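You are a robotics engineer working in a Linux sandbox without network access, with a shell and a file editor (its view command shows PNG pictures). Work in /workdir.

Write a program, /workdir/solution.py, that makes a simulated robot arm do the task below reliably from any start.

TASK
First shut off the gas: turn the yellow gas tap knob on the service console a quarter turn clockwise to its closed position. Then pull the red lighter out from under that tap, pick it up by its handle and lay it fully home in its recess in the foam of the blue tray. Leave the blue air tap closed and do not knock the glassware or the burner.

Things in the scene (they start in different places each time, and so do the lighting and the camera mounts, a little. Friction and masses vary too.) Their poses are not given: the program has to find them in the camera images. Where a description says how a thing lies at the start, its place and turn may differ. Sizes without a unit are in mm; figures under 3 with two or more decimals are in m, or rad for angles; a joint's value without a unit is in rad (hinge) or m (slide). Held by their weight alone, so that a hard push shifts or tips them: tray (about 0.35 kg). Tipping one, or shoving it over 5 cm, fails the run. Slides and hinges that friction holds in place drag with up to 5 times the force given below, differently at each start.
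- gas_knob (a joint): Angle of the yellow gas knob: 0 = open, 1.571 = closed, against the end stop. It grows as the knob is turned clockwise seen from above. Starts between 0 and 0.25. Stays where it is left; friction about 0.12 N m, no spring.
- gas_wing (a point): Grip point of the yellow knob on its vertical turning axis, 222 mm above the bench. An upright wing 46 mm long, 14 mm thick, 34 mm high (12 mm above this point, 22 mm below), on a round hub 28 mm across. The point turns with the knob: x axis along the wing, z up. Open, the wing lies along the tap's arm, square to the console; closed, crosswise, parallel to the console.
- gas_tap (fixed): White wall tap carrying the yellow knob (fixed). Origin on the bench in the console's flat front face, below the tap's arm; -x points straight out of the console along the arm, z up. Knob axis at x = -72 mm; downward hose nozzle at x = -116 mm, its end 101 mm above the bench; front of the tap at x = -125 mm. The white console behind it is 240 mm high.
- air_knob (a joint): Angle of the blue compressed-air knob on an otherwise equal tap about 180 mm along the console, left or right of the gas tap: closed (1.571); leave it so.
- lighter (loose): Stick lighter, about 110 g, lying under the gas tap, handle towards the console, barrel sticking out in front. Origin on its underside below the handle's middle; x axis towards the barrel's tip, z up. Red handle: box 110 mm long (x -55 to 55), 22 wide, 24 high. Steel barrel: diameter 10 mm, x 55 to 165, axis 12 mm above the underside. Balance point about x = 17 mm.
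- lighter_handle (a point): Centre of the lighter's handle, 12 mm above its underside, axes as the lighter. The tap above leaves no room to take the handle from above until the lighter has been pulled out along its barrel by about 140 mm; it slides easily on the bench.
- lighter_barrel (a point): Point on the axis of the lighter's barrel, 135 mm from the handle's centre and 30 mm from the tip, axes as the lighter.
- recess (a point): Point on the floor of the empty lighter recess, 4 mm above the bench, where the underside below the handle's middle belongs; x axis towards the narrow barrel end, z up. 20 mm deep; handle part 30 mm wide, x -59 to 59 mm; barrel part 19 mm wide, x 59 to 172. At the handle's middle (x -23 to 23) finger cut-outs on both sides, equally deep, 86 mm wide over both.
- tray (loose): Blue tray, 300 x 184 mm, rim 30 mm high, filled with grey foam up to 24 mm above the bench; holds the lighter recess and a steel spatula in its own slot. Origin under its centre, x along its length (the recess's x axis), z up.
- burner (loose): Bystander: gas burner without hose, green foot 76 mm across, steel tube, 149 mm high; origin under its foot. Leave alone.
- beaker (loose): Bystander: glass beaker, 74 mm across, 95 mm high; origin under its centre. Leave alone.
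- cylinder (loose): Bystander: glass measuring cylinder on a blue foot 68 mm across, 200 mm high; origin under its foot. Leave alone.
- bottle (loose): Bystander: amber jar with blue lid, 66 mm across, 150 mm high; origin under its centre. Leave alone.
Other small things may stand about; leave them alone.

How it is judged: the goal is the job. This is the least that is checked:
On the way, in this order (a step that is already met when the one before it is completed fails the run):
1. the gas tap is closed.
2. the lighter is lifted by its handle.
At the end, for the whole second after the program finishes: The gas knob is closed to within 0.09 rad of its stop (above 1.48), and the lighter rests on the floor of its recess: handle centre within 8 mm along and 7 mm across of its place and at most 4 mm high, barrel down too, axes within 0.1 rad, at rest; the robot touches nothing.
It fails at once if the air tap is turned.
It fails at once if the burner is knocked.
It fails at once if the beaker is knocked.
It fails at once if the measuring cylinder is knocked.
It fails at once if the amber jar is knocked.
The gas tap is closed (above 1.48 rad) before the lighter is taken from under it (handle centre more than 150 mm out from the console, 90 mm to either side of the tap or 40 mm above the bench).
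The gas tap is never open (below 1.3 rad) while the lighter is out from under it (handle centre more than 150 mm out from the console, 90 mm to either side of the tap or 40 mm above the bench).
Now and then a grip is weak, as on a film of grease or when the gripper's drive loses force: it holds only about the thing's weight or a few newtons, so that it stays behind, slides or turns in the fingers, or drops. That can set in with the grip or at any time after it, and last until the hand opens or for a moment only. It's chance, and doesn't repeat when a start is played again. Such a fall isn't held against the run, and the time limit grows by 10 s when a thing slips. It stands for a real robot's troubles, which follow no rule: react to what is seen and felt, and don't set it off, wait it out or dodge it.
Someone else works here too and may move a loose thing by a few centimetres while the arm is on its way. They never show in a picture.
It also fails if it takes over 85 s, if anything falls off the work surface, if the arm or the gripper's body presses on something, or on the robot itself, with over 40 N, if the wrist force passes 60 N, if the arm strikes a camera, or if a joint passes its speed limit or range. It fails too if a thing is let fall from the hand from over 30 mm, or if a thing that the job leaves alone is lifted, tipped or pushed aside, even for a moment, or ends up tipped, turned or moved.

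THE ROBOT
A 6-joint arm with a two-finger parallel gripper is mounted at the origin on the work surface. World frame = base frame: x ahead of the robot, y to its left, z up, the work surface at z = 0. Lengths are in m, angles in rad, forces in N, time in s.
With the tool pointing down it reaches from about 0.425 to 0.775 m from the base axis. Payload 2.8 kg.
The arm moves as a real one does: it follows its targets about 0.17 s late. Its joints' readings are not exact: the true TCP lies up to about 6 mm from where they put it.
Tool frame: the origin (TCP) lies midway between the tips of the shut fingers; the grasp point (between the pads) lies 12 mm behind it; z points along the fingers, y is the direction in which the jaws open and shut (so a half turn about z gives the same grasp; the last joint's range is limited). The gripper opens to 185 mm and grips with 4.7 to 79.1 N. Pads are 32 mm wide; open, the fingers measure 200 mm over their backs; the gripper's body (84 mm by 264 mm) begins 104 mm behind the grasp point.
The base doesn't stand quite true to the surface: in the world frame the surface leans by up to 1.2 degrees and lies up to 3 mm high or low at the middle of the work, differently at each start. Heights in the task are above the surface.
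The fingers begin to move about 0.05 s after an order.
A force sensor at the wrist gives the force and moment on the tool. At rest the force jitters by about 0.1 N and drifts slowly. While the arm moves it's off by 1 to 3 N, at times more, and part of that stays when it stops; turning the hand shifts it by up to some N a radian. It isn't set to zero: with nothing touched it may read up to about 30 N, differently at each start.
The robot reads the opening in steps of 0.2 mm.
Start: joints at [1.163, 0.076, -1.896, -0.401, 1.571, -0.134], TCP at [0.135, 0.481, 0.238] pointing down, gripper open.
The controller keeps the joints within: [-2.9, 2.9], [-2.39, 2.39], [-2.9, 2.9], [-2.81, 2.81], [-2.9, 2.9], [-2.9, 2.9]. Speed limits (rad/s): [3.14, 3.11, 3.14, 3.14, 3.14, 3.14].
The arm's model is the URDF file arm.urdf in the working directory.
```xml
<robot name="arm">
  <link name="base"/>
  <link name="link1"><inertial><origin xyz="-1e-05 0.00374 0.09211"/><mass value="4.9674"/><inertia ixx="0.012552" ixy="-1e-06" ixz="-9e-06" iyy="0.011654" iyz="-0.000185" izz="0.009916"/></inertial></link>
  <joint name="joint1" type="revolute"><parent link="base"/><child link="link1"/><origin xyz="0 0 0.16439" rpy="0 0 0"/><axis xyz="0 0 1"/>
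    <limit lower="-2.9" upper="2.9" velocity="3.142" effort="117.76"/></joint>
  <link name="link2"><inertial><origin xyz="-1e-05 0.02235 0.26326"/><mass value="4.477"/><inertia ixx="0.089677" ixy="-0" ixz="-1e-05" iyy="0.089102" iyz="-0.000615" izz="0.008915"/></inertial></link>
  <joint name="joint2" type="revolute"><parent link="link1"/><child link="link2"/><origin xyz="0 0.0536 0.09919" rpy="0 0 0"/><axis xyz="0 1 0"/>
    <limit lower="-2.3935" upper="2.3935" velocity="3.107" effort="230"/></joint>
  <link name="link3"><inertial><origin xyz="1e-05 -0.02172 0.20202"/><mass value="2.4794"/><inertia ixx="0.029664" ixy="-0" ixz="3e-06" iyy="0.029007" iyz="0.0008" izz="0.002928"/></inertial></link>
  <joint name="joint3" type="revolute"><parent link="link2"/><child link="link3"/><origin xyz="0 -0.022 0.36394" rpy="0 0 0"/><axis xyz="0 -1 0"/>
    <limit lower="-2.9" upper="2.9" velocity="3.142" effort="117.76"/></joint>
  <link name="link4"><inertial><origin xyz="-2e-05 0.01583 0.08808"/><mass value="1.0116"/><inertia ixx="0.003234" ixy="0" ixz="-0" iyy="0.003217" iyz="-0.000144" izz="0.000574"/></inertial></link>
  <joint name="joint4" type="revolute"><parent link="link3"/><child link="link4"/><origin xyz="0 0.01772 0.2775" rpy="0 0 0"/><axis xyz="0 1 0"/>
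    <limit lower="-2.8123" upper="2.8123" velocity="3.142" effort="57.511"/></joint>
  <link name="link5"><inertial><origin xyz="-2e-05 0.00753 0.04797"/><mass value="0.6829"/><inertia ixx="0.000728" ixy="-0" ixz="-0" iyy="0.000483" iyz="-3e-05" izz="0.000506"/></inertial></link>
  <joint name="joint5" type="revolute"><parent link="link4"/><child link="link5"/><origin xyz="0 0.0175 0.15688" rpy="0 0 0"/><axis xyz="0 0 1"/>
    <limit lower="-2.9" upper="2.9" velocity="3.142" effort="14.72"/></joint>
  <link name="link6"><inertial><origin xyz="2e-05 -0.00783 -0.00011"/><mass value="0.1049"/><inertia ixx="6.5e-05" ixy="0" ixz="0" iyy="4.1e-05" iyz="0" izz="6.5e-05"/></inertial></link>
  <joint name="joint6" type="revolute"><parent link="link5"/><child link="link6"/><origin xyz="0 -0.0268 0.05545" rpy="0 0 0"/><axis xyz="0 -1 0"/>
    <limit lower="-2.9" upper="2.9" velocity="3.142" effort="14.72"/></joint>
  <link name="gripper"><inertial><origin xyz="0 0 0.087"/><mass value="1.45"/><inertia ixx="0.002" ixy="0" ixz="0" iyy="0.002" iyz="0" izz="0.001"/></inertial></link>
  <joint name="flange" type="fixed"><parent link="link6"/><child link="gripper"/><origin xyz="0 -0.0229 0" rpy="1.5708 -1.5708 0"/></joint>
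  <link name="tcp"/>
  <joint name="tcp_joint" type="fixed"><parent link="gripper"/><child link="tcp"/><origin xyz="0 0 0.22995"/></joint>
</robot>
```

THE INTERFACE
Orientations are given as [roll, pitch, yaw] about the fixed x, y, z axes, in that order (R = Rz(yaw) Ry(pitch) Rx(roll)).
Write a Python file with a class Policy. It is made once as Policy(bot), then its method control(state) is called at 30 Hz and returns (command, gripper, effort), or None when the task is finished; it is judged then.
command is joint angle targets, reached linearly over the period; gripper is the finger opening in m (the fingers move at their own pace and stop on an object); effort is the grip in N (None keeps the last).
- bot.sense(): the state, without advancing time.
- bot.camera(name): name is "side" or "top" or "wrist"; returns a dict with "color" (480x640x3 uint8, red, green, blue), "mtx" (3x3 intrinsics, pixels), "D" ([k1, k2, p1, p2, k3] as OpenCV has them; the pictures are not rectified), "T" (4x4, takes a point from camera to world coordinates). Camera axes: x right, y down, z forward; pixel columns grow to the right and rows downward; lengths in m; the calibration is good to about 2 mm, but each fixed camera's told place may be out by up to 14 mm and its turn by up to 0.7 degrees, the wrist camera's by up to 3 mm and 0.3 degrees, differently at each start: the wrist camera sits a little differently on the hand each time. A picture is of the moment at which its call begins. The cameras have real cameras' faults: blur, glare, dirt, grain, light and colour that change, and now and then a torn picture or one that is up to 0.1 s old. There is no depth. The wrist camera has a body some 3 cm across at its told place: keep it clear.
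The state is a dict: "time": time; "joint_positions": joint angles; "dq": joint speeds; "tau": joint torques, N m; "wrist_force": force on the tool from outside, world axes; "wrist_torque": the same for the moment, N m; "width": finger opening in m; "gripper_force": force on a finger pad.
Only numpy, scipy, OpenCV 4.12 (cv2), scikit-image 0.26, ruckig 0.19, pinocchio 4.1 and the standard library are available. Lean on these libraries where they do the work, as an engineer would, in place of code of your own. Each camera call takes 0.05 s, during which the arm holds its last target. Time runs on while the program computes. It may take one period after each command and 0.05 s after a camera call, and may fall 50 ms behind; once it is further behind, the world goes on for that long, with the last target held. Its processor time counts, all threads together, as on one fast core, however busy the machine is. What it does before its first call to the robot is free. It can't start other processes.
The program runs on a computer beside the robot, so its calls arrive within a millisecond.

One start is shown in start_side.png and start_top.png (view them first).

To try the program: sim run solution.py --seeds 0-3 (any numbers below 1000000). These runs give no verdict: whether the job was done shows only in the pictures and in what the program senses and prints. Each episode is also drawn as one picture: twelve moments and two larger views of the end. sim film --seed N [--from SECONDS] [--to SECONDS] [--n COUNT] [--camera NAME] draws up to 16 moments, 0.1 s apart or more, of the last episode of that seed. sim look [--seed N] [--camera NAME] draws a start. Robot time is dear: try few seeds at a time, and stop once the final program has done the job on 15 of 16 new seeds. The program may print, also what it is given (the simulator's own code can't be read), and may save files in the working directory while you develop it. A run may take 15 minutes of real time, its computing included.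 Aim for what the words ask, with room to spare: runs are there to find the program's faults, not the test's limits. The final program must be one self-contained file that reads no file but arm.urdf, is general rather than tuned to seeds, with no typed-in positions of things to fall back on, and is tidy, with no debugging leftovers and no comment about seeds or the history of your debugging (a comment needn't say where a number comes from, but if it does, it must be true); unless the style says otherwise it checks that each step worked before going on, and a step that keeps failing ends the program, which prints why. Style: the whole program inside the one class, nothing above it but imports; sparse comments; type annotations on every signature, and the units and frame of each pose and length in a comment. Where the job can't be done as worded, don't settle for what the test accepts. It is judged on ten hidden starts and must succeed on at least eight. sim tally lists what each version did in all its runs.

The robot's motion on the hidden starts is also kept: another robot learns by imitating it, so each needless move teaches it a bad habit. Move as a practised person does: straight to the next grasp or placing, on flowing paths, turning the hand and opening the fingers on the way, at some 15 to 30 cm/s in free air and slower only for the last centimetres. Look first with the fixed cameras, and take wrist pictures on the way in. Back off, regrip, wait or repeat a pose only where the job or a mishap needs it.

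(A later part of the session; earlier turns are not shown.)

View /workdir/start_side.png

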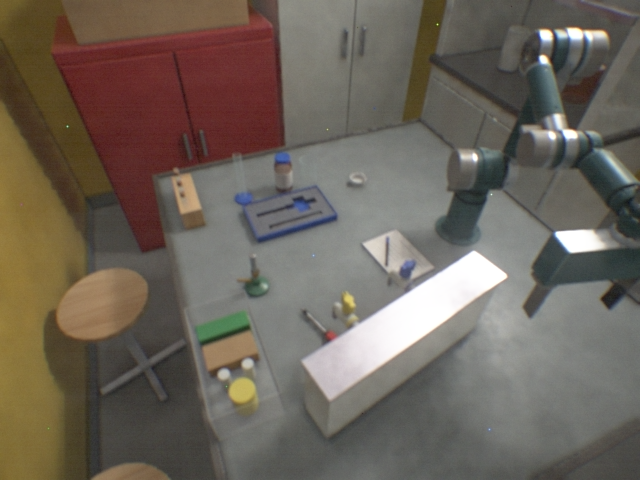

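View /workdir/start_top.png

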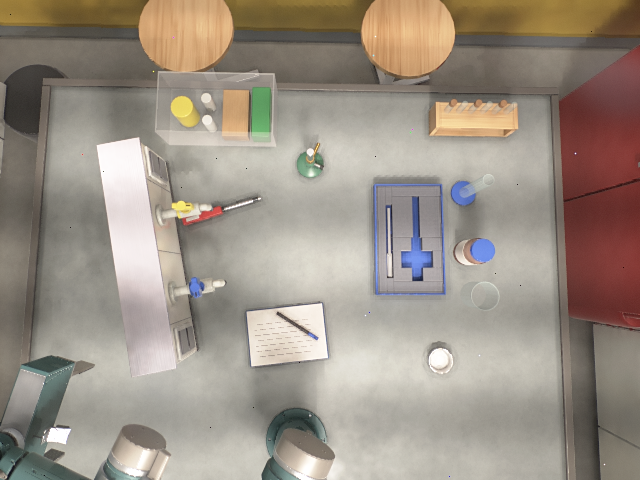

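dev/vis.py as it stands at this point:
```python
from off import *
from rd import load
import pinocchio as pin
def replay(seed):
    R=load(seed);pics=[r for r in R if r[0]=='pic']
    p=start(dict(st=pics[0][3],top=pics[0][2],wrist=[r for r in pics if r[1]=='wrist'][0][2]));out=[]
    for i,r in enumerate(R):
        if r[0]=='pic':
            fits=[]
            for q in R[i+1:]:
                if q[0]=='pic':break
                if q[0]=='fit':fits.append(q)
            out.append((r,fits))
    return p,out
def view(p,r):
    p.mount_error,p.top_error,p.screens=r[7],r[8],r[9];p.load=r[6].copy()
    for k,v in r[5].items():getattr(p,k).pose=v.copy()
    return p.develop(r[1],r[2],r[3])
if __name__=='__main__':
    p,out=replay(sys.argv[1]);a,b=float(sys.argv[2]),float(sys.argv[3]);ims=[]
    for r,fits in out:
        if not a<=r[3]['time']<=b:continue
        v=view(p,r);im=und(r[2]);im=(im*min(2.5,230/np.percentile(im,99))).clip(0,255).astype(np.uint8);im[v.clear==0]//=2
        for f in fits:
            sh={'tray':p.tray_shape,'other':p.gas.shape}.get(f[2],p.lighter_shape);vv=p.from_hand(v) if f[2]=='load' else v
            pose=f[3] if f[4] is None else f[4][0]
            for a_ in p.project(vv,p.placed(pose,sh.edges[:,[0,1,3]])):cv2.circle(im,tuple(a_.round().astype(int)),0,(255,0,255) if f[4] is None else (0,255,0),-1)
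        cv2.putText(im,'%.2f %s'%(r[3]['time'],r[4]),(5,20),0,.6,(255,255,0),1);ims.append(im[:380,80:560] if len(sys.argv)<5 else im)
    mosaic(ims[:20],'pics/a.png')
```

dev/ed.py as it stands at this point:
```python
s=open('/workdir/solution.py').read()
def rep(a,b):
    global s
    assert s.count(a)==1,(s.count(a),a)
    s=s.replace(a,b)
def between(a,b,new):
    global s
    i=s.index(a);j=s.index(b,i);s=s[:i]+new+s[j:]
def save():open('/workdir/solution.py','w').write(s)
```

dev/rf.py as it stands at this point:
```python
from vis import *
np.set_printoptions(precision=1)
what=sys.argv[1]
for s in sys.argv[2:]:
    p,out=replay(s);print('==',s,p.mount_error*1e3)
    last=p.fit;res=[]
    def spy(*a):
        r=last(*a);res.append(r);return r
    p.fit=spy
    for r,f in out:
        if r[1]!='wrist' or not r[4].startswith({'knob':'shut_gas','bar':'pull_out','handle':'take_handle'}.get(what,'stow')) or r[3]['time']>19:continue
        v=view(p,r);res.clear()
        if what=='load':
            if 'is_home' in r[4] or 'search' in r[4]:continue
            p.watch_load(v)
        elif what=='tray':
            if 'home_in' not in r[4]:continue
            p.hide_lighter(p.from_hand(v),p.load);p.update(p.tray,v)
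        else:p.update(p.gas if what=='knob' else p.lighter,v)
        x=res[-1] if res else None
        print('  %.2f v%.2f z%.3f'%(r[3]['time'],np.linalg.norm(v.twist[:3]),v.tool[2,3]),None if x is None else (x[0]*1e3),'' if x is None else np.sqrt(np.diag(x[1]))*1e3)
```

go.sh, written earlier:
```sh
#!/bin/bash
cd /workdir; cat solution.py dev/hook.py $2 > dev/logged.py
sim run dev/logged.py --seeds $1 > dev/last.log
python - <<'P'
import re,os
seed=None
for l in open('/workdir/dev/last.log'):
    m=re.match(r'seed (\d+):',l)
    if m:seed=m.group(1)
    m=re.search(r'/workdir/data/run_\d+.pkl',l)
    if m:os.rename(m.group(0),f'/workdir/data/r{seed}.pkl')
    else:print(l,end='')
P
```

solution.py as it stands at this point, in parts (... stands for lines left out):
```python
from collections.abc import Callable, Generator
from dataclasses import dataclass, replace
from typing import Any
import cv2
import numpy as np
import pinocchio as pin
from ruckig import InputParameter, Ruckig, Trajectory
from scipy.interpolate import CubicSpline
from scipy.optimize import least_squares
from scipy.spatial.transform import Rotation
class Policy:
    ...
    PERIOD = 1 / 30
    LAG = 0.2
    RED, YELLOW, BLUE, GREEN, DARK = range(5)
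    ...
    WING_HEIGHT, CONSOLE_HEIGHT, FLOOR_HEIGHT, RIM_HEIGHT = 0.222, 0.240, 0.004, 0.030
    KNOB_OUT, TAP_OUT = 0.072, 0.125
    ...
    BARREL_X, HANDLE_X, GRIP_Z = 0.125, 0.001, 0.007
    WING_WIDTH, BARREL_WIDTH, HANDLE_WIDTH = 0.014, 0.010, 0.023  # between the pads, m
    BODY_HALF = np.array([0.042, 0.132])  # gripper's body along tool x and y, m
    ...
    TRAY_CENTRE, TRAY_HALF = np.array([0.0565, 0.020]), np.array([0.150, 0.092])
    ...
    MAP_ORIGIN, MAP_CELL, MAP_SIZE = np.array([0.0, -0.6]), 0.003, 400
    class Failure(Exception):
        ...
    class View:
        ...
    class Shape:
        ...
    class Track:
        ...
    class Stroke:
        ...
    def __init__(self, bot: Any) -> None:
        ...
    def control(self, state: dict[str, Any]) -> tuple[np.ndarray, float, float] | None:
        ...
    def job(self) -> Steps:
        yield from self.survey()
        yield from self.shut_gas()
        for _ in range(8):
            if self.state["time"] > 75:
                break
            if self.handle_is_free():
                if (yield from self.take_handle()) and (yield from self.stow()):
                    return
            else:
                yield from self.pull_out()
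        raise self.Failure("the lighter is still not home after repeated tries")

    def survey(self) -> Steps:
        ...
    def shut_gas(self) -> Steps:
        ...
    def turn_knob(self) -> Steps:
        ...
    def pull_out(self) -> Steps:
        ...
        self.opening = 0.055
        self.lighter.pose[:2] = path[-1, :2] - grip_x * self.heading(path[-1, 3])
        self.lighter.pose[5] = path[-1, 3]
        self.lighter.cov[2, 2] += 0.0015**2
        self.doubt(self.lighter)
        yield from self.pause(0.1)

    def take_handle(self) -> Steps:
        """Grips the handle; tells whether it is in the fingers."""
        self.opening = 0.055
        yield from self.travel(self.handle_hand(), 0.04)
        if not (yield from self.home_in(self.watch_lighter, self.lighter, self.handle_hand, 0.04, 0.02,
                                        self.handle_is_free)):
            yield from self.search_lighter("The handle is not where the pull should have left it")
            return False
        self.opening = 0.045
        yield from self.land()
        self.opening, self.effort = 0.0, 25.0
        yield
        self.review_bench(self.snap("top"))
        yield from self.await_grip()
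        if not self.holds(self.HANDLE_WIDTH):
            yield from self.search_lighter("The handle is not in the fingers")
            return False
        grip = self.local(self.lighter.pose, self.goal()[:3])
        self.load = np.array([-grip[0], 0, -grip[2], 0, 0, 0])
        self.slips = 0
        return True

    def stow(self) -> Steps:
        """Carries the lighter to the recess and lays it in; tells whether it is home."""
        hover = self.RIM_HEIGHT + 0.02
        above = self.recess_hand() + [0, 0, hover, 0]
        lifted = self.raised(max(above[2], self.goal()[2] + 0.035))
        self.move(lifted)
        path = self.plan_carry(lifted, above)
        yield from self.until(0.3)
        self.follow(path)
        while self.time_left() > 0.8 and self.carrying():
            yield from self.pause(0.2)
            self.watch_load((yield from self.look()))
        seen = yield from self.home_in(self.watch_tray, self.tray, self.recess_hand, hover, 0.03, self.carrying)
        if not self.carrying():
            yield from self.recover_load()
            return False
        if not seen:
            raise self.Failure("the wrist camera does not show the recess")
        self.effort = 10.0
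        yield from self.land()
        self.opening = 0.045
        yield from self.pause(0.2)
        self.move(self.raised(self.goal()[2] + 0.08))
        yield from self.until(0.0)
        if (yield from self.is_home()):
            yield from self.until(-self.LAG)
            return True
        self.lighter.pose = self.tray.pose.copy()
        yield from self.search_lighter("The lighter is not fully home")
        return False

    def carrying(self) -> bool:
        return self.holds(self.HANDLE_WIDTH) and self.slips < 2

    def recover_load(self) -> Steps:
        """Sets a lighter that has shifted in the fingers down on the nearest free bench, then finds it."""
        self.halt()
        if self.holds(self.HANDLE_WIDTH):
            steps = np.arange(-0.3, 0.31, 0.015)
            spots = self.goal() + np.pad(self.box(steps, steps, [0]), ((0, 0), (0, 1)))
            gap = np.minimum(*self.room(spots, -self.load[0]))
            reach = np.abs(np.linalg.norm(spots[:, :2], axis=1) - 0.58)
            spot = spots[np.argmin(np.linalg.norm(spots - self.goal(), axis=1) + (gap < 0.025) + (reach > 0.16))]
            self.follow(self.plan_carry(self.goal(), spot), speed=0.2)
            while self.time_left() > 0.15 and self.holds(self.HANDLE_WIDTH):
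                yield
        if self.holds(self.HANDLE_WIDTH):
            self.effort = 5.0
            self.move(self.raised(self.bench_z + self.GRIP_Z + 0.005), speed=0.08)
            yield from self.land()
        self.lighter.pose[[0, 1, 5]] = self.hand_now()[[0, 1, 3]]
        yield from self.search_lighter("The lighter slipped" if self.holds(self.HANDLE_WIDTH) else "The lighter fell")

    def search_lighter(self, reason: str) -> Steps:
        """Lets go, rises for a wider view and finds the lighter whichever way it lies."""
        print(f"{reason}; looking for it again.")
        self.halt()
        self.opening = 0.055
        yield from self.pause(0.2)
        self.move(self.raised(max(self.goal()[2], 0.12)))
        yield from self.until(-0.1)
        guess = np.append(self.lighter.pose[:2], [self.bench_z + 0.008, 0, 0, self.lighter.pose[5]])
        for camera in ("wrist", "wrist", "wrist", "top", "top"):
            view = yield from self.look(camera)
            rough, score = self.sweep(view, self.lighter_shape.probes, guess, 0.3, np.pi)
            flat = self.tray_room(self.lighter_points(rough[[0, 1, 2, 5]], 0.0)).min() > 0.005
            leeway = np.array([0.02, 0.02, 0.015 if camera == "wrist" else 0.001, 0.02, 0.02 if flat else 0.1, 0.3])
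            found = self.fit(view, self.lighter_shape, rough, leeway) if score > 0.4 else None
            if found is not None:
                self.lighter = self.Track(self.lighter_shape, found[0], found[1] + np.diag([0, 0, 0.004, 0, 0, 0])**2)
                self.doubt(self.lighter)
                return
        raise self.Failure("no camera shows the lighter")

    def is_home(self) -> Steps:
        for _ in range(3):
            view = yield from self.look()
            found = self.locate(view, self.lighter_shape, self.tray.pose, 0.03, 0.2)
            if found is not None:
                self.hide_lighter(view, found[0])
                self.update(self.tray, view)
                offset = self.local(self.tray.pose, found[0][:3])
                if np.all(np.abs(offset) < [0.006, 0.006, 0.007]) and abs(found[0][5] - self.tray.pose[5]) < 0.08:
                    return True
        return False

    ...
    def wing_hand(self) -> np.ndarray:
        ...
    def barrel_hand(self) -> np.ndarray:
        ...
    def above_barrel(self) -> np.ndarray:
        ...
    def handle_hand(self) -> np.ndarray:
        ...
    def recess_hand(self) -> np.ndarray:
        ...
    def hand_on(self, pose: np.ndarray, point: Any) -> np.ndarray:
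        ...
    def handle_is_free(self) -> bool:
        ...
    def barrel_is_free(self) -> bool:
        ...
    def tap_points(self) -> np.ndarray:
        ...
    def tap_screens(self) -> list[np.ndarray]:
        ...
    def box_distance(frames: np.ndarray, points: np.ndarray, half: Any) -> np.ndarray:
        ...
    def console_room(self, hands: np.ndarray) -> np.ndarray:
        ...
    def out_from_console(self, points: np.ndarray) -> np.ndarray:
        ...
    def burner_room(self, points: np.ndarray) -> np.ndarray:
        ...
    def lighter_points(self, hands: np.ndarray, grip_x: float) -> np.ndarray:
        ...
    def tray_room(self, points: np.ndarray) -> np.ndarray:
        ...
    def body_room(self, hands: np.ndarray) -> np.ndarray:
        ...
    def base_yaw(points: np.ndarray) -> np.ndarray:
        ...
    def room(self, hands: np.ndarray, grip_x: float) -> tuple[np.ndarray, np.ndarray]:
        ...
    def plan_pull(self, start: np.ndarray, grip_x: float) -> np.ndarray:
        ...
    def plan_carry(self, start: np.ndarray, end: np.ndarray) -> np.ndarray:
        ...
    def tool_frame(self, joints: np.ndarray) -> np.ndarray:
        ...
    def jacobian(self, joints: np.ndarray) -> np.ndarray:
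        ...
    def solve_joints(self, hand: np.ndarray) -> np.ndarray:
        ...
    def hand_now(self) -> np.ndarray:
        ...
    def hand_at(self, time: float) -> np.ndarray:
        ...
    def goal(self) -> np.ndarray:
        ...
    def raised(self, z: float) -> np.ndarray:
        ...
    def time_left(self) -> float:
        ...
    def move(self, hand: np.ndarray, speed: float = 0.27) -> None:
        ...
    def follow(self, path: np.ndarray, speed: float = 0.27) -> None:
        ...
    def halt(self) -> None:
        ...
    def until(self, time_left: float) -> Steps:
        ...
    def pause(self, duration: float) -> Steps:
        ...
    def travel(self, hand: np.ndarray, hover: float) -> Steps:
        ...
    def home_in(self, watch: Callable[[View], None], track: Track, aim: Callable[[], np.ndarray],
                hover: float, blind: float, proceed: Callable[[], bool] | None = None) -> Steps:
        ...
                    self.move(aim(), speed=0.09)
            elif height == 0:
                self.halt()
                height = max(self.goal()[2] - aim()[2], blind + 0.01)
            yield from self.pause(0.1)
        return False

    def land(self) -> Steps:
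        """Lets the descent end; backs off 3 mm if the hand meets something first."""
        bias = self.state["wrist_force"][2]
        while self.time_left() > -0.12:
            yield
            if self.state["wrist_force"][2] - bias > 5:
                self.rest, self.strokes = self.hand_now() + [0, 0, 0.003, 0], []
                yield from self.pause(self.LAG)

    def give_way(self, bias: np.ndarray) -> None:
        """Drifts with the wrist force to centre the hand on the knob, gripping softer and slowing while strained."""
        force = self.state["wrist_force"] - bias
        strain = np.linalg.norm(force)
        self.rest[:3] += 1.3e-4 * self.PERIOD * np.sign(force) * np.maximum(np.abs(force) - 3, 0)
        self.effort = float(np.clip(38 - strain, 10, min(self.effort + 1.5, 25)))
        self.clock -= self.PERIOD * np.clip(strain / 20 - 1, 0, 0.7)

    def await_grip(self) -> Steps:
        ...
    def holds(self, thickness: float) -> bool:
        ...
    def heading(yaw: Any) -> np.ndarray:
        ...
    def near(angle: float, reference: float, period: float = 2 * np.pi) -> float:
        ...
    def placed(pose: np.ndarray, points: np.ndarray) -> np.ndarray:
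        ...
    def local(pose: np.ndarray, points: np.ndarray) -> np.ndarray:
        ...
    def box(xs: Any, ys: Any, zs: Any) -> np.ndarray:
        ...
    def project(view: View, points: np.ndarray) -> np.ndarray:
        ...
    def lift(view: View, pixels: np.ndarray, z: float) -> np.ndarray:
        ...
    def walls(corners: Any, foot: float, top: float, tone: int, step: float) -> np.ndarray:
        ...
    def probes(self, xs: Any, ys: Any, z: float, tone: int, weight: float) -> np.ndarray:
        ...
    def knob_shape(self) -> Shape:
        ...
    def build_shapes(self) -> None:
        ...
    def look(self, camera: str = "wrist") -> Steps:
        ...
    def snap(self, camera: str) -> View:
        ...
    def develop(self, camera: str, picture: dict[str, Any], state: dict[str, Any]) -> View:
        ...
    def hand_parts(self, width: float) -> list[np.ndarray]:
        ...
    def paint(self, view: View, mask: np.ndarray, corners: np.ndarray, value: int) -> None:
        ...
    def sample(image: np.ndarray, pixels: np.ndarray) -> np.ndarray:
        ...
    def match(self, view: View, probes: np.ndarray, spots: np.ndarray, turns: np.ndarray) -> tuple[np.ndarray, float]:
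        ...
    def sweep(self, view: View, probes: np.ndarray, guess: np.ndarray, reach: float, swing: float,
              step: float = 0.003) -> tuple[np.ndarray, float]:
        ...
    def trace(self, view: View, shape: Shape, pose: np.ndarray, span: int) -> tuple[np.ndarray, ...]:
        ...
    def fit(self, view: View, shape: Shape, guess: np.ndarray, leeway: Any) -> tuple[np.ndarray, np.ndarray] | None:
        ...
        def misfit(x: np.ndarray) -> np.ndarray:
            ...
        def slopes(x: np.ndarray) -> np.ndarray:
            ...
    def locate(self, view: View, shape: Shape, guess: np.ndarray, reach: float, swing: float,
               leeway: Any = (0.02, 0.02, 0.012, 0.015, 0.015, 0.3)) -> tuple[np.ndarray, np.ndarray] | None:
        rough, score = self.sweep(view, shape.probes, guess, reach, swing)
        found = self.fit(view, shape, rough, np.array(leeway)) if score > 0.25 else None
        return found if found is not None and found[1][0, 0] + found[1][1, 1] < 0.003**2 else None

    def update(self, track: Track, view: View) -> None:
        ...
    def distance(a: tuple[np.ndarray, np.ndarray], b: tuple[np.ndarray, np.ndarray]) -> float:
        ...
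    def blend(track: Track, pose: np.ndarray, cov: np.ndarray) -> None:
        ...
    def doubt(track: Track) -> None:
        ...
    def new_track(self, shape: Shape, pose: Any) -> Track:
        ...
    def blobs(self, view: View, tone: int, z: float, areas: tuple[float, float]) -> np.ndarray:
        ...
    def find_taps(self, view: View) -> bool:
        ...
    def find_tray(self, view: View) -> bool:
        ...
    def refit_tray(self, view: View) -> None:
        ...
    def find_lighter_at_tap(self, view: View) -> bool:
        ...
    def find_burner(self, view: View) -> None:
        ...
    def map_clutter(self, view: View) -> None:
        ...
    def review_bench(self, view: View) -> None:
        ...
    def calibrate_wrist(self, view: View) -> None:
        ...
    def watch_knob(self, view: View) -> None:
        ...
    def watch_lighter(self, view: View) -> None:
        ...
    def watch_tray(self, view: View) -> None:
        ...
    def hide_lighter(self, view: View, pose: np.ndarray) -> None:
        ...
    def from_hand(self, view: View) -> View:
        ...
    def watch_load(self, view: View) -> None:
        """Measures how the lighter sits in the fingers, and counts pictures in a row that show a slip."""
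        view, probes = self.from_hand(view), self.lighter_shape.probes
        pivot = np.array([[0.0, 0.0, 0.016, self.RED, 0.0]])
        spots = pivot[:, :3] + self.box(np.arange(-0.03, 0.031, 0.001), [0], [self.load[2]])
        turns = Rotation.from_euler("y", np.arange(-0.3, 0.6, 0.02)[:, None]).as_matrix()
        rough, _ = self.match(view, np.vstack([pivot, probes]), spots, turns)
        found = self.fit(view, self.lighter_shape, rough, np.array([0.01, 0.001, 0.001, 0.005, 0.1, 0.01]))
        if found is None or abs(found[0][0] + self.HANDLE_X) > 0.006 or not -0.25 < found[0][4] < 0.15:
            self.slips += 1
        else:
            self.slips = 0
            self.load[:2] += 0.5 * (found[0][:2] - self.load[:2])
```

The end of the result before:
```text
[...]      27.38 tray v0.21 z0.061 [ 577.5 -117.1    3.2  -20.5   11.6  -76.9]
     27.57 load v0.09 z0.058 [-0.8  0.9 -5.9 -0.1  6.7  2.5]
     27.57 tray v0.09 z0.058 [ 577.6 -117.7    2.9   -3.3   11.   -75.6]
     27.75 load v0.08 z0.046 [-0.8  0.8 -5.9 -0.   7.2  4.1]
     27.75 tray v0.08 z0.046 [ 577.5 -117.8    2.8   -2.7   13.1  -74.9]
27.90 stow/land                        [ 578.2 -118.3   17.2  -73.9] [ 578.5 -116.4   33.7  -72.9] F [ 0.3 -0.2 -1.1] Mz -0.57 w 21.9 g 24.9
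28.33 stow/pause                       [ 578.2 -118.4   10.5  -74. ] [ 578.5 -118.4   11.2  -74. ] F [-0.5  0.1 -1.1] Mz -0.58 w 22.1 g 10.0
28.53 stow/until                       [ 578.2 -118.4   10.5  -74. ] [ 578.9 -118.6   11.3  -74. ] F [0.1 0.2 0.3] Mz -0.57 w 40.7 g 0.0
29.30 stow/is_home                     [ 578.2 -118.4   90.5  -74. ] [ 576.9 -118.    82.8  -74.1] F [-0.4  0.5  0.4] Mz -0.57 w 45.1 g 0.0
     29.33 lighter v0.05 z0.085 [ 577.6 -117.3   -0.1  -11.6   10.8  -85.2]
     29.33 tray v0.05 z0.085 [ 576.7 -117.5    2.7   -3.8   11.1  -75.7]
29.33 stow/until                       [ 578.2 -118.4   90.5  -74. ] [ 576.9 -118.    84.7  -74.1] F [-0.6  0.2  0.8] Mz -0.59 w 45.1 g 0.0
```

```bash
cd /workdir && cat dev/off.py | head -40; cat > dev/oh.py <<'E'
from vis import *
np.set_printoptions(precision=1)
for s in sys.argv[1:]:
    p,out=replay(s)
    oh=[r for r,f in out if r[1]=='wrist' and r[4]=='shut_gas']
    bar=[r for r,f in out if r[1]=='wrist' and r[4].startswith('pull_out')]
    han=[f[0][4][0][2] for r,f in out if r[1]=='wrist' and r[4].startswith('take_handle') and f and f[0][4] is not None]
    if not oh:continue
    r=oh[-1];v=view(p,r);p.top_error=bar[0][8];p.screens=bar[0][9]
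    p.lighter.pose[:2]+=p.top_error[:2]
    for part in p.screens:p.paint(v,v.clear,part,0)
    g=p.lighter.pose.copy()
    rough,sc=p.sweep(v,p.lighter_shape.probes,g,0.06,0.45)
    L=np.array((0.02, 0.02, 0.012, 0.015, 0.015, 0.3))
    a=p.fit(v,p.lighter_shape,rough,L);b=p.fit(v,p.lighter_shape,g,L)
    print(s,'guess',g*1e3,'rough',rough*1e3,'%.2f'%sc,'\n    fit',None if a is None else a[0]*1e3,'direct',None if b is None else b[0]*1e3,'final',bar[-1][5]['lighter']*1e3,'close z',np.array(han[-3:])*1e3)
E
python dev/oh.py 12 13 14 15 16 17 18 19 20 21 22
```

```text
import sys;sys.path.insert(0,'/workdir')
import pickle,numpy as np,cv2,time
cv2.setNumThreads(1)
from solution import Policy
np.set_printoptions(precision=4,suppress=True,linewidth=200)
class Bot:
    def __init__(s,d):s.d=d
    def sense(s):return s.d['st']
    def camera(s,n):return s.d[n]
def start(d):
    p=Policy(Bot(d));t=time.time();list(p.survey());p.dt=time.time()-t;return p
def draw(p,v,im,shape,pose,span=3):
    pts,n,px,_,sh=p.trace(v,shape,pose,span);S=4
    allp=p.project(v,p.placed(pose,np.vstack([shape.edges[:,:3],shape.edges[:,[0,1,3]]])))
    big=cv2.resize(im,None,fx=S,fy=S,interpolation=cv2.INTER_CUBIC)
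    big[cv2.resize(v.clear,None,fx=S,fy=S,interpolation=cv2.INTER_NEAREST)==0]//=2
    for a in p.project(v,p.placed(pose,pts)):cv2.circle(big,tuple(((a+.5)*S).astype(int)),int(1+np.ptp(allp,axis=0).max()/70),(0,255,0),-1)
    for a in px:cv2.circle(big,tuple(((a+.5)*S).astype(int)),int(1+np.ptp(allp,axis=0).max()/120),(255,0,255),-1)
    c=((allp.min(0)+allp.max(0))/2*S);h=np.ptp(allp,axis=0).max()*S/2+40
    M=np.array([[250/h,0,250-c[0]*250/h],[0,250/h,250-c[1]*250/h]])
    return cv2.warpAffine(big,M,(500,500),flags=cv2.INTER_AREA)
def und(c):return cv2.undistort(c['color'],c['mtx'],np.array(c['D'],float))
def mosaic(ims,fn,n=4):
    ims=ims+[ims[0]*0]*(-len(ims)%n);cv2.imwrite(fn,np.vstack([np.hstack(ims[i:i+n]) for i in range(0,len(ims),n)])[:,:,::-1])
if __name__=='__main__':
  ims=[];me=[]
  for i in range(12):
    d=pickle.load(open(f'data/s{i}.pkl','rb'));p=start(d);v=p.snap('top')
    t=time.time();h=p.barrel_hand();gx=p.local(p.lighter.pose,h[:3])[0];path=p.plan_pull(h,gx);t=time.time()-t
    e=path[-1].copy();e[:2]-=gx*p.heading(e[3]);p.load=np.array([0,0,-.006,0,0,0]);t2=time.time();car=p.plan_carry(e,p.recess_hand());t2=time.time()-t2
    fl,bo=p.room(path[1:],gx)
    print(i,round(p.dt,2),round(t,3),round(t2,3),'mount',p.mount_error*1e3,'gx',round(gx,3),'out',round(float(p.out_from_console(p.lighter.pose[:2])),3),round(float(p.out_from_console(e[:2])),3),'turn',round(e[3]-h[3],2),'gaps',fl.min().round(3),bo.min().round(3),'r',np.hypot(*e[:2]).round(3));me.append(p.mount_error)
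    im=d['top']['color'].copy()
    def P(xy,z=0):return tuple(p.project(v,np.append(xy,z)).round().astype(int))
    for c in np.argwhere(p.clutter==0):cv2.circle(im,P(p.MAP_ORIGIN+c[::-1]*p.MAP_CELL),0,(255,0,255))
    for hs,g,col in((path[[0,-1]],gx,(0,255,0)),(car[::2],0,(255,128,0))):
        for pts in p.lighter_points(hs,g):cv2.line(im,P(pts[0]),P(pts[-1]),col)
    cv2.circle(im,P(p.burner),22,(255,0,0))
    for k in(p.gas,):cv2.circle(im,P(k.pose[:2],.222),3,(0,0,0))
    for a in p.placed(p.tray.pose,p.tray_shape.edges[:,[0,1,3]]):cv2.circle(im,P(a[:2],a[2]),0,(255,255,0))
16 guess [  370.6   408.9     0.      0.      0.  -1810.2] rough [  383.4   398.7     0.      0.      0.  -1910.2] 0.87 
    fit None direct [  368.4   406.4     0.6     0.1    -0.  -1823.5] final [  373.4   407.7    -6.9     1.8     5.4 -1806. ] close z [-2.1 -1.4 -2.7]
18 guess [  497.9   256.7     0.      0.      0.  -1922.4] rough [  505.8   250.      0.      0.      0.  -1972.4] 0.92 
    fit [  498.7   253.8    -0.7     0.5     0.6 -1980.7] direct [  498.7   253.8    -0.8     0.4     0.4 -1980.6] final [  503.8   252.2     2.8    -0.8     2.5 -1970.4] close z [-1.9 -1.6 -2. ]
19 guess [  403.7   414.6     0.      0.      0.  -1759.1] rough [  400.7   408.6     0.      0.      0.  -1759.1] 1.14 
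    fit [  398.6   411.5    -0.6     0.5     2.1 -1778.9] direct [  398.7   411.5    -0.6     0.5     2.2 -1778.7] final [  403.9   410.9     1.8    -1.1     3.5 -1770. ] close z [-2.1 -1.4 -4.3]
20 guess [  556.6   300.4     0.      0.      0.  -1445.1] rough [  553.6   300.4     0.      0.      0.  -1445.1] 1.15 
    fit [  550.3   299.7    -4.     -7.9    17.  -1432.9] direct [  550.3   299.7    -4.2    -7.8    17.  -1431.4] final [  553.6   301.9    -3.5    -1.8     4.  -1435.1] close z [-5.5 -5.  -5.7]
21 guess [  551.5   399.8     0.      0.      0.  -1118. ] rough [  545.5   393.8     0.      0.      0.  -1118. ] 1.15 
    fit [  542.3   393.7    -4.7     0.3     1.5 -1104.8] direct None final [  544.7   396.6    -2.1    -0.1     1.6 -1085.2] close z [-5.3 -5.4 -5.7]
22 guess [  535.9   405.1     0.      0.      0.  -1309.9] rough [  529.9   399.1    -0.      0.      0.  -1309.9] 1.17 
    fit [  525.2   399.7    -6.1     0.1     2.2 -1283.2] direct None final [  527.9   401.8    -2.6    -0.3     2.4 -1272.4] close z [-6.7 -7.4 -9.6]
```

```bash
cd /workdir && cat > /tmp/e1.py <<'E'
import sys;sys.path.insert(0,'dev')
from ed import *
rep('''        rough, score = self.sweep(view, shape.probes, guess, reach, swing)
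        found = self.fit(view, shape, rough, np.array(leeway)) if score > 0.25 else None
        return found if found is not None and found[1][0, 0] + found[1][1, 1] < 0.003**2 else None
''','''        """Pose and covariance within reach (m) and swing (rad) of a guessed pose."""
        rough, score = self.sweep(view, shape.probes, guess, reach, swing)
        for start in (rough, guess) if score > 0.25 else ():
            found = self.fit(view, shape, start, np.array(leeway))
            if found is not None and found[1][0, 0] + found[1][1, 1] < 0.003**2:
                return found
        return None
''')
between('''        self.follow(path)
        while self.time_left() > 0.8 and self.carrying():''','''        self.opening = 0.045
        yield from self.pause(0.2)
        self.move(self.raised(self.goal()[2] + 0.08))''','''        self.follow(path)
        while self.time_left() > 0.8 and self.carrying():
            yield from self.pause(0.13)
            self.watch_load((yield from self.look()))
        for _ in range(3):
            self.doubt(self.tray)
            seen = yield from self.home_in(self.watch_tray, self.tray, self.recess_hand, hover, 0.03, self.carrying)
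            if not self.carrying():
                yield from self.recover_load()
                return False
            if seen:
                self.effort = 10.0
                if (yield from self.land()) < 0.008:
                    break
                self.effort = 25.0
            print("The recess is not where it was seen; looking for it again.")
            self.move(self.raised(self.recess_hand()[2] + hover + 0.02), speed=0.15)
            yield from self.until(0.0)
            self.find_tray(self.snap("top"))
        else:
            raise self.Failure("the lighter will not go into the recess")
''')
between('''    def recover_load(self)''','''        self.lighter.pose[[0, 1, 5]] = self.hand_now()''','''    def recover_load(self) -> Steps:
        """Sets a lighter that has shifted in the fingers down on the nearest free bench, then finds it."""
        self.halt()
        if self.holds(self.HANDLE_WIDTH):
            steps = np.arange(-0.3, 0.31, 0.015)
            spots = self.goal() + np.pad(self.box(steps, steps, [0]), ((0, 0), (0, 1)))
            gap = np.minimum(*self.room(spots, -self.load[0]))
            way = np.linalg.norm(spots - self.goal(), axis=1)
            best = np.argmin(way + 10 * np.maximum(0.02 - gap, 0))
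            if way[best] > 0.001:
                # The barrel's tip may hang as low as the bench, and has to clear the tray's rim.
                self.move(self.raised(max(self.goal()[2], self.bench_z + 0.05) + self.RIM_HEIGHT + 0.01))
                yield from self.until(0.1)
                spots[best, 2] = self.goal()[2]
                self.follow(self.plan_carry(self.goal(), spots[best]), speed=0.2)
            while self.time_left() > 0.1 and self.holds(self.HANDLE_WIDTH):
                yield
        if self.holds(self.HANDLE_WIDTH):
            self.effort = 5.0
            self.move(self.raised(self.bench_z + self.GRIP_Z + 0.005), speed=0.08)
            yield from self.land()
''')
between('''    def land(self)''','''    def give_way''','''    def land(self) -> Steps:
        """Lets the descent end, backing off 3 mm if the hand meets something first; tells how far short (m)."""
        bias, depth = self.state["wrist_force"][2], self.goal()[2]
        while self.time_left() > -0.12:
            yield
            if self.state["wrist_force"][2] - bias > 5:
                self.rest, self.strokes = self.hand_now() + [0, 0, 0.003, 0], []
                yield from self.pause(self.LAG)
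        return self.goal()[2] - depth

''')
rep('''        if found is None or abs(found[0][0] + self.HANDLE_X) > 0.006 or not -0.25 < found[0][4] < 0.15:
            self.slips += 1
''','''        if found is not None and found[0][4] > 0.2:
            self.slips += 2
        elif found is None or abs(found[0][0] + self.HANDLE_X) > 0.006 or not -0.25 < found[0][4] < 0.12:
            self.slips += 1
''')
rep('''and counts pictures in a row that show a slip."""''','''and counts the signs in a row of a slip."""''')
rep('''        if found is not None:
            self.tray.pose = found[0]
            self.doubt(self.tray)
''','''        if found is not None:
            self.tray.pose = found[0]
''')
save()
E
python /tmp/e1.py && python dev/rf.py load 18 19 20 21 22 | cut -c1-80; dev/go.sh 23-26
```

```text
== 18 [ 1.2 -0.4  1.1]
  14.62 v0.13 z0.047 [-1.  -0.4 -6.3  0.3  7.   8.8] [0.1 0.2 1.  5.  9.  3.4]
  14.90 v0.24 z0.060 [-0.7 -0.2 -6.3  0.2 12.2  7.4] [0.1 0.2 1.  5.  8.9 3.4]
  15.18 v0.27 z0.060 [-0.8 -0.2 -6.2  0.2  7.7  4.6] [0.1 0.2 1.  5.  9.  3.3]
  15.47 v0.27 z0.060 [-0.6 -0.2 -6.2  0.3 12.6  4.5] [0.1 0.2 1.  5.  8.9 3.3]
  15.75 v0.27 z0.061 [-0.8 -0.5 -6.2  0.2 11.   8.6] [0.1 0.2 1.  5.  8.9 3.5]
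  15.83 v0.27 z0.062 [-0.8 -0.5 -6.3  0.1  6.1  6.6] [0.1 0.2 1.  5.  9.  3.3]
  16.02 v0.27 z0.061 [-1.1 -0.5 -6.3  0.1  0.3  6.7] [0.1 0.2 1.  5.  9.1 3.3]
  16.20 v0.17 z0.061 [-1.  -0.3 -6.3  0.2  2.1  5.8] [0.1 0.2 1.  5.  9.1 3.2]
  16.38 v0.09 z0.059 [-0.9 -0.2 -6.2  0.2  5.2  2.3] [0.1 0.2 1.  5.  9.  3.4]
  16.57 v0.08 z0.047 [-0.6 -0.3 -6.3  0.2 12.5  3.2] [0.1 0.2 1.  5.  8.9 3.3]
== 19 [-0.1  1.5 -0.6]
  13.97 v0.13 z0.047 [  1.6  -2.   -4.8  -0.2 347.8   6.8] [ 0.6  0.7  1.   5.  
  17.24 v0.14 z0.046 [-1.   0.3 -6.1  0.2 13.   2.1] [0.1 0.2 1.  5.  8.8 3.4]
  17.52 v0.24 z0.060 [-1.2  0.2 -6.1  0.3  7.   1.1] [0.1 0.2 1.  5.  8.9 3.4]
  17.81 v0.27 z0.060 [-1.2  0.1 -6.1  0.3  6.3  2.5] [0.1 0.2 1.  5.  8.9 3.3]
  18.09 v0.27 z0.060 [-1.3 -0.  -6.2  0.3  4.2  3.3] [0.1 0.2 1.  5.  9.  3.4]
  18.38 v0.27 z0.060 [-1.4  0.  -6.1  0.2  1.4  1.1] [0.1 0.2 1.  5.  9.  3.6]
  18.66 v0.27 z0.061 [-1.7 -0.6 -6.3  0.2 -8.9  9.3] [0.1 0.2 1.  5.  9.2 3.6]
  18.74 v0.27 z0.062 [-1.7 -0.5 -6.3  0.2 -6.   8.9] [0.1 0.2 1.  5.  9.1 3.4]
  18.93 v0.28 z0.061 [-1.8 -0.3 -6.2  0.1 -9.   5. ] [0.1 0.2 1.  5.  9.2 3.5]
== 20 [-0.6 -0.2  1.1]
  14.57 v0.14 z0.044 [-1.2  0.  -6.2  0.3  4.1  6.5] [ 0.4  0.2  1.   5.  15.   
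  14.85 v0.24 z0.060 [-1.4 -0.  -6.2  0.2  6.3  6.3] [ 0.4  0.2  1.   5.  15.   
  15.13 v0.27 z0.060 [-1.6 -0.2 -6.2  0.1 -1.   6.3] [ 0.4  0.2  1.   5.  15.2  
  15.42 v0.27 z0.060 [-1.6 -0.2 -6.3  0.1 -5.9  7.9] [ 0.4  0.2  1.   5.  15.3  
  15.70 v0.27 z0.060 [-1.3 -0.2 -6.2  0.2  1.7  7.6] [ 0.4  0.2  1.   5.  15.1  
  15.78 v0.27 z0.060 [-1.6 -0.6 -6.1  0.2 -6.8  9.1] [ 0.4  0.2  1.   5.  15.3  
  15.97 v0.27 z0.060 [-1.4 -0.3 -6.2  0.2 -2.3  7.8] [ 0.4  0.2  1.   5.  15.2  
  16.15 v0.23 z0.062 [-1.5 -0.2 -6.1  0.1 -2.   7.5] [ 0.4  0.2  1.   5.  15.2  
  16.33 v0.11 z0.061 [-1.5 -0.3 -6.1  0.1 -5.5  7. ] [ 0.4  0.2  1.   5.  15.2  
  16.52 v0.08 z0.050 [-1.4 -0.3 -6.2  0.1 -8.2  6.6] [ 0.4  0.2  1.   5.  15.2  
== 21 [-1.5 -0.5  0. ]
  15.27 v0.12 z0.049 [-1.7  0.6 -6.2  0.1 13.9 11.3] [ 0.4  0.2  1.   5.  15.   
  15.55 v0.24 z0.061 [-1.8  0.6 -6.1  0.1 15.3 10.3] [ 0.3  0.2  1.   5.  15.   
  15.83 v0.27 z0.061 [-1.8  0.6 -6.1  0.  14.4  9.2] [ 0.3  0.2  1.   5.  15.   
  16.12 v0.27 z0.061 [-1.7  0.7 -6.1  0.1 16.7  9.8] [ 0.3  0.2  1.   5.  14.9  
  16.40 v0.27 z0.061 [-1.7  0.6 -6.1  0.  18.8  9.7] [ 0.3  0.2  1.   5.  14.9  
  16.68 v0.27 z0.061 [-1.6  0.5 -6.1  0.  20.5 11. ] [ 0.3  0.2  1.   5.  14.9  
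  16.97 v0.27 z0.062 [-1.6  0.6 -5.9 -0.  22.4  6.9] [ 0.3  0.2  1.   5.  14.9  
  17.05 v0.27 z0.063 [-1.7  0.5 -5.9 -0.1 22.1  7.1] [ 0.3  0.2  1.   5.  14.9  
  17.23 v0.27 z0.063 [-1.8  0.8 -5.8 -0.1 21.6 -0.3] [ 0.3  0.2  1.   5.  14.9  
  17.42 v0.22 z0.065 [-1.7  0.5 -5.9 -0.1 21.1  6.4] [ 0.3  0.2  1.   5.  14.9  
  17.60 v0.09 z0.065 [-1.7  0.5 -5.9 -0.1 21.7  7.1] [ 0.3  0.2  1.   5.  14.9  
  17.78 v0.08 z0.052 [-1.6  0.6 -6.  -0.1 22.   5.7] [ 0.3  0.2  1.   5.  14.9  
== 22 [ 0.3 -0.9 -0.7]
seed 23: ran (18.53 s, 0.05 s of it while the program computed)
  peaks (forces smoothed over 0.04 s; joint_speed as a share of its limit): {'wrist_N': 8.79, 'joint_speed': 0.44}; upsets: ['tray was moved 27 mm at 10.6 s']
  printed:
    Done: the gas is off and the lighter is home.
seed 24: ran (19.35 s, 0.1 s of it while the program computed)
  peaks (forces smoothed over 0.04 s; joint_speed as a share of its limit): {'wrist_N': 11.35, 'joint_speed': 0.54}; upsets: ['tray was moved 35 mm at 15.1 s']
  printed:
    Done: the gas is off and the lighter is home.
seed 25: ran (19.02 s, 0.06 s of it while the program computed)
  peaks (forces smoothed over 0.04 s; joint_speed as a share of its limit): {'wrist_N': 16.32, 'joint_speed': 0.53}
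  printed:
    Done: the gas is off and the lighter is home.
seed 26: ran (19.45 s)
  peaks (forces smoothed over 0.04 s; joint_speed as a share of its limit): {'wrist_N': 17.52, 'joint_speed': 0.42}
  printed:
    Done: the gas is off and the lighter is home.
4 run
```

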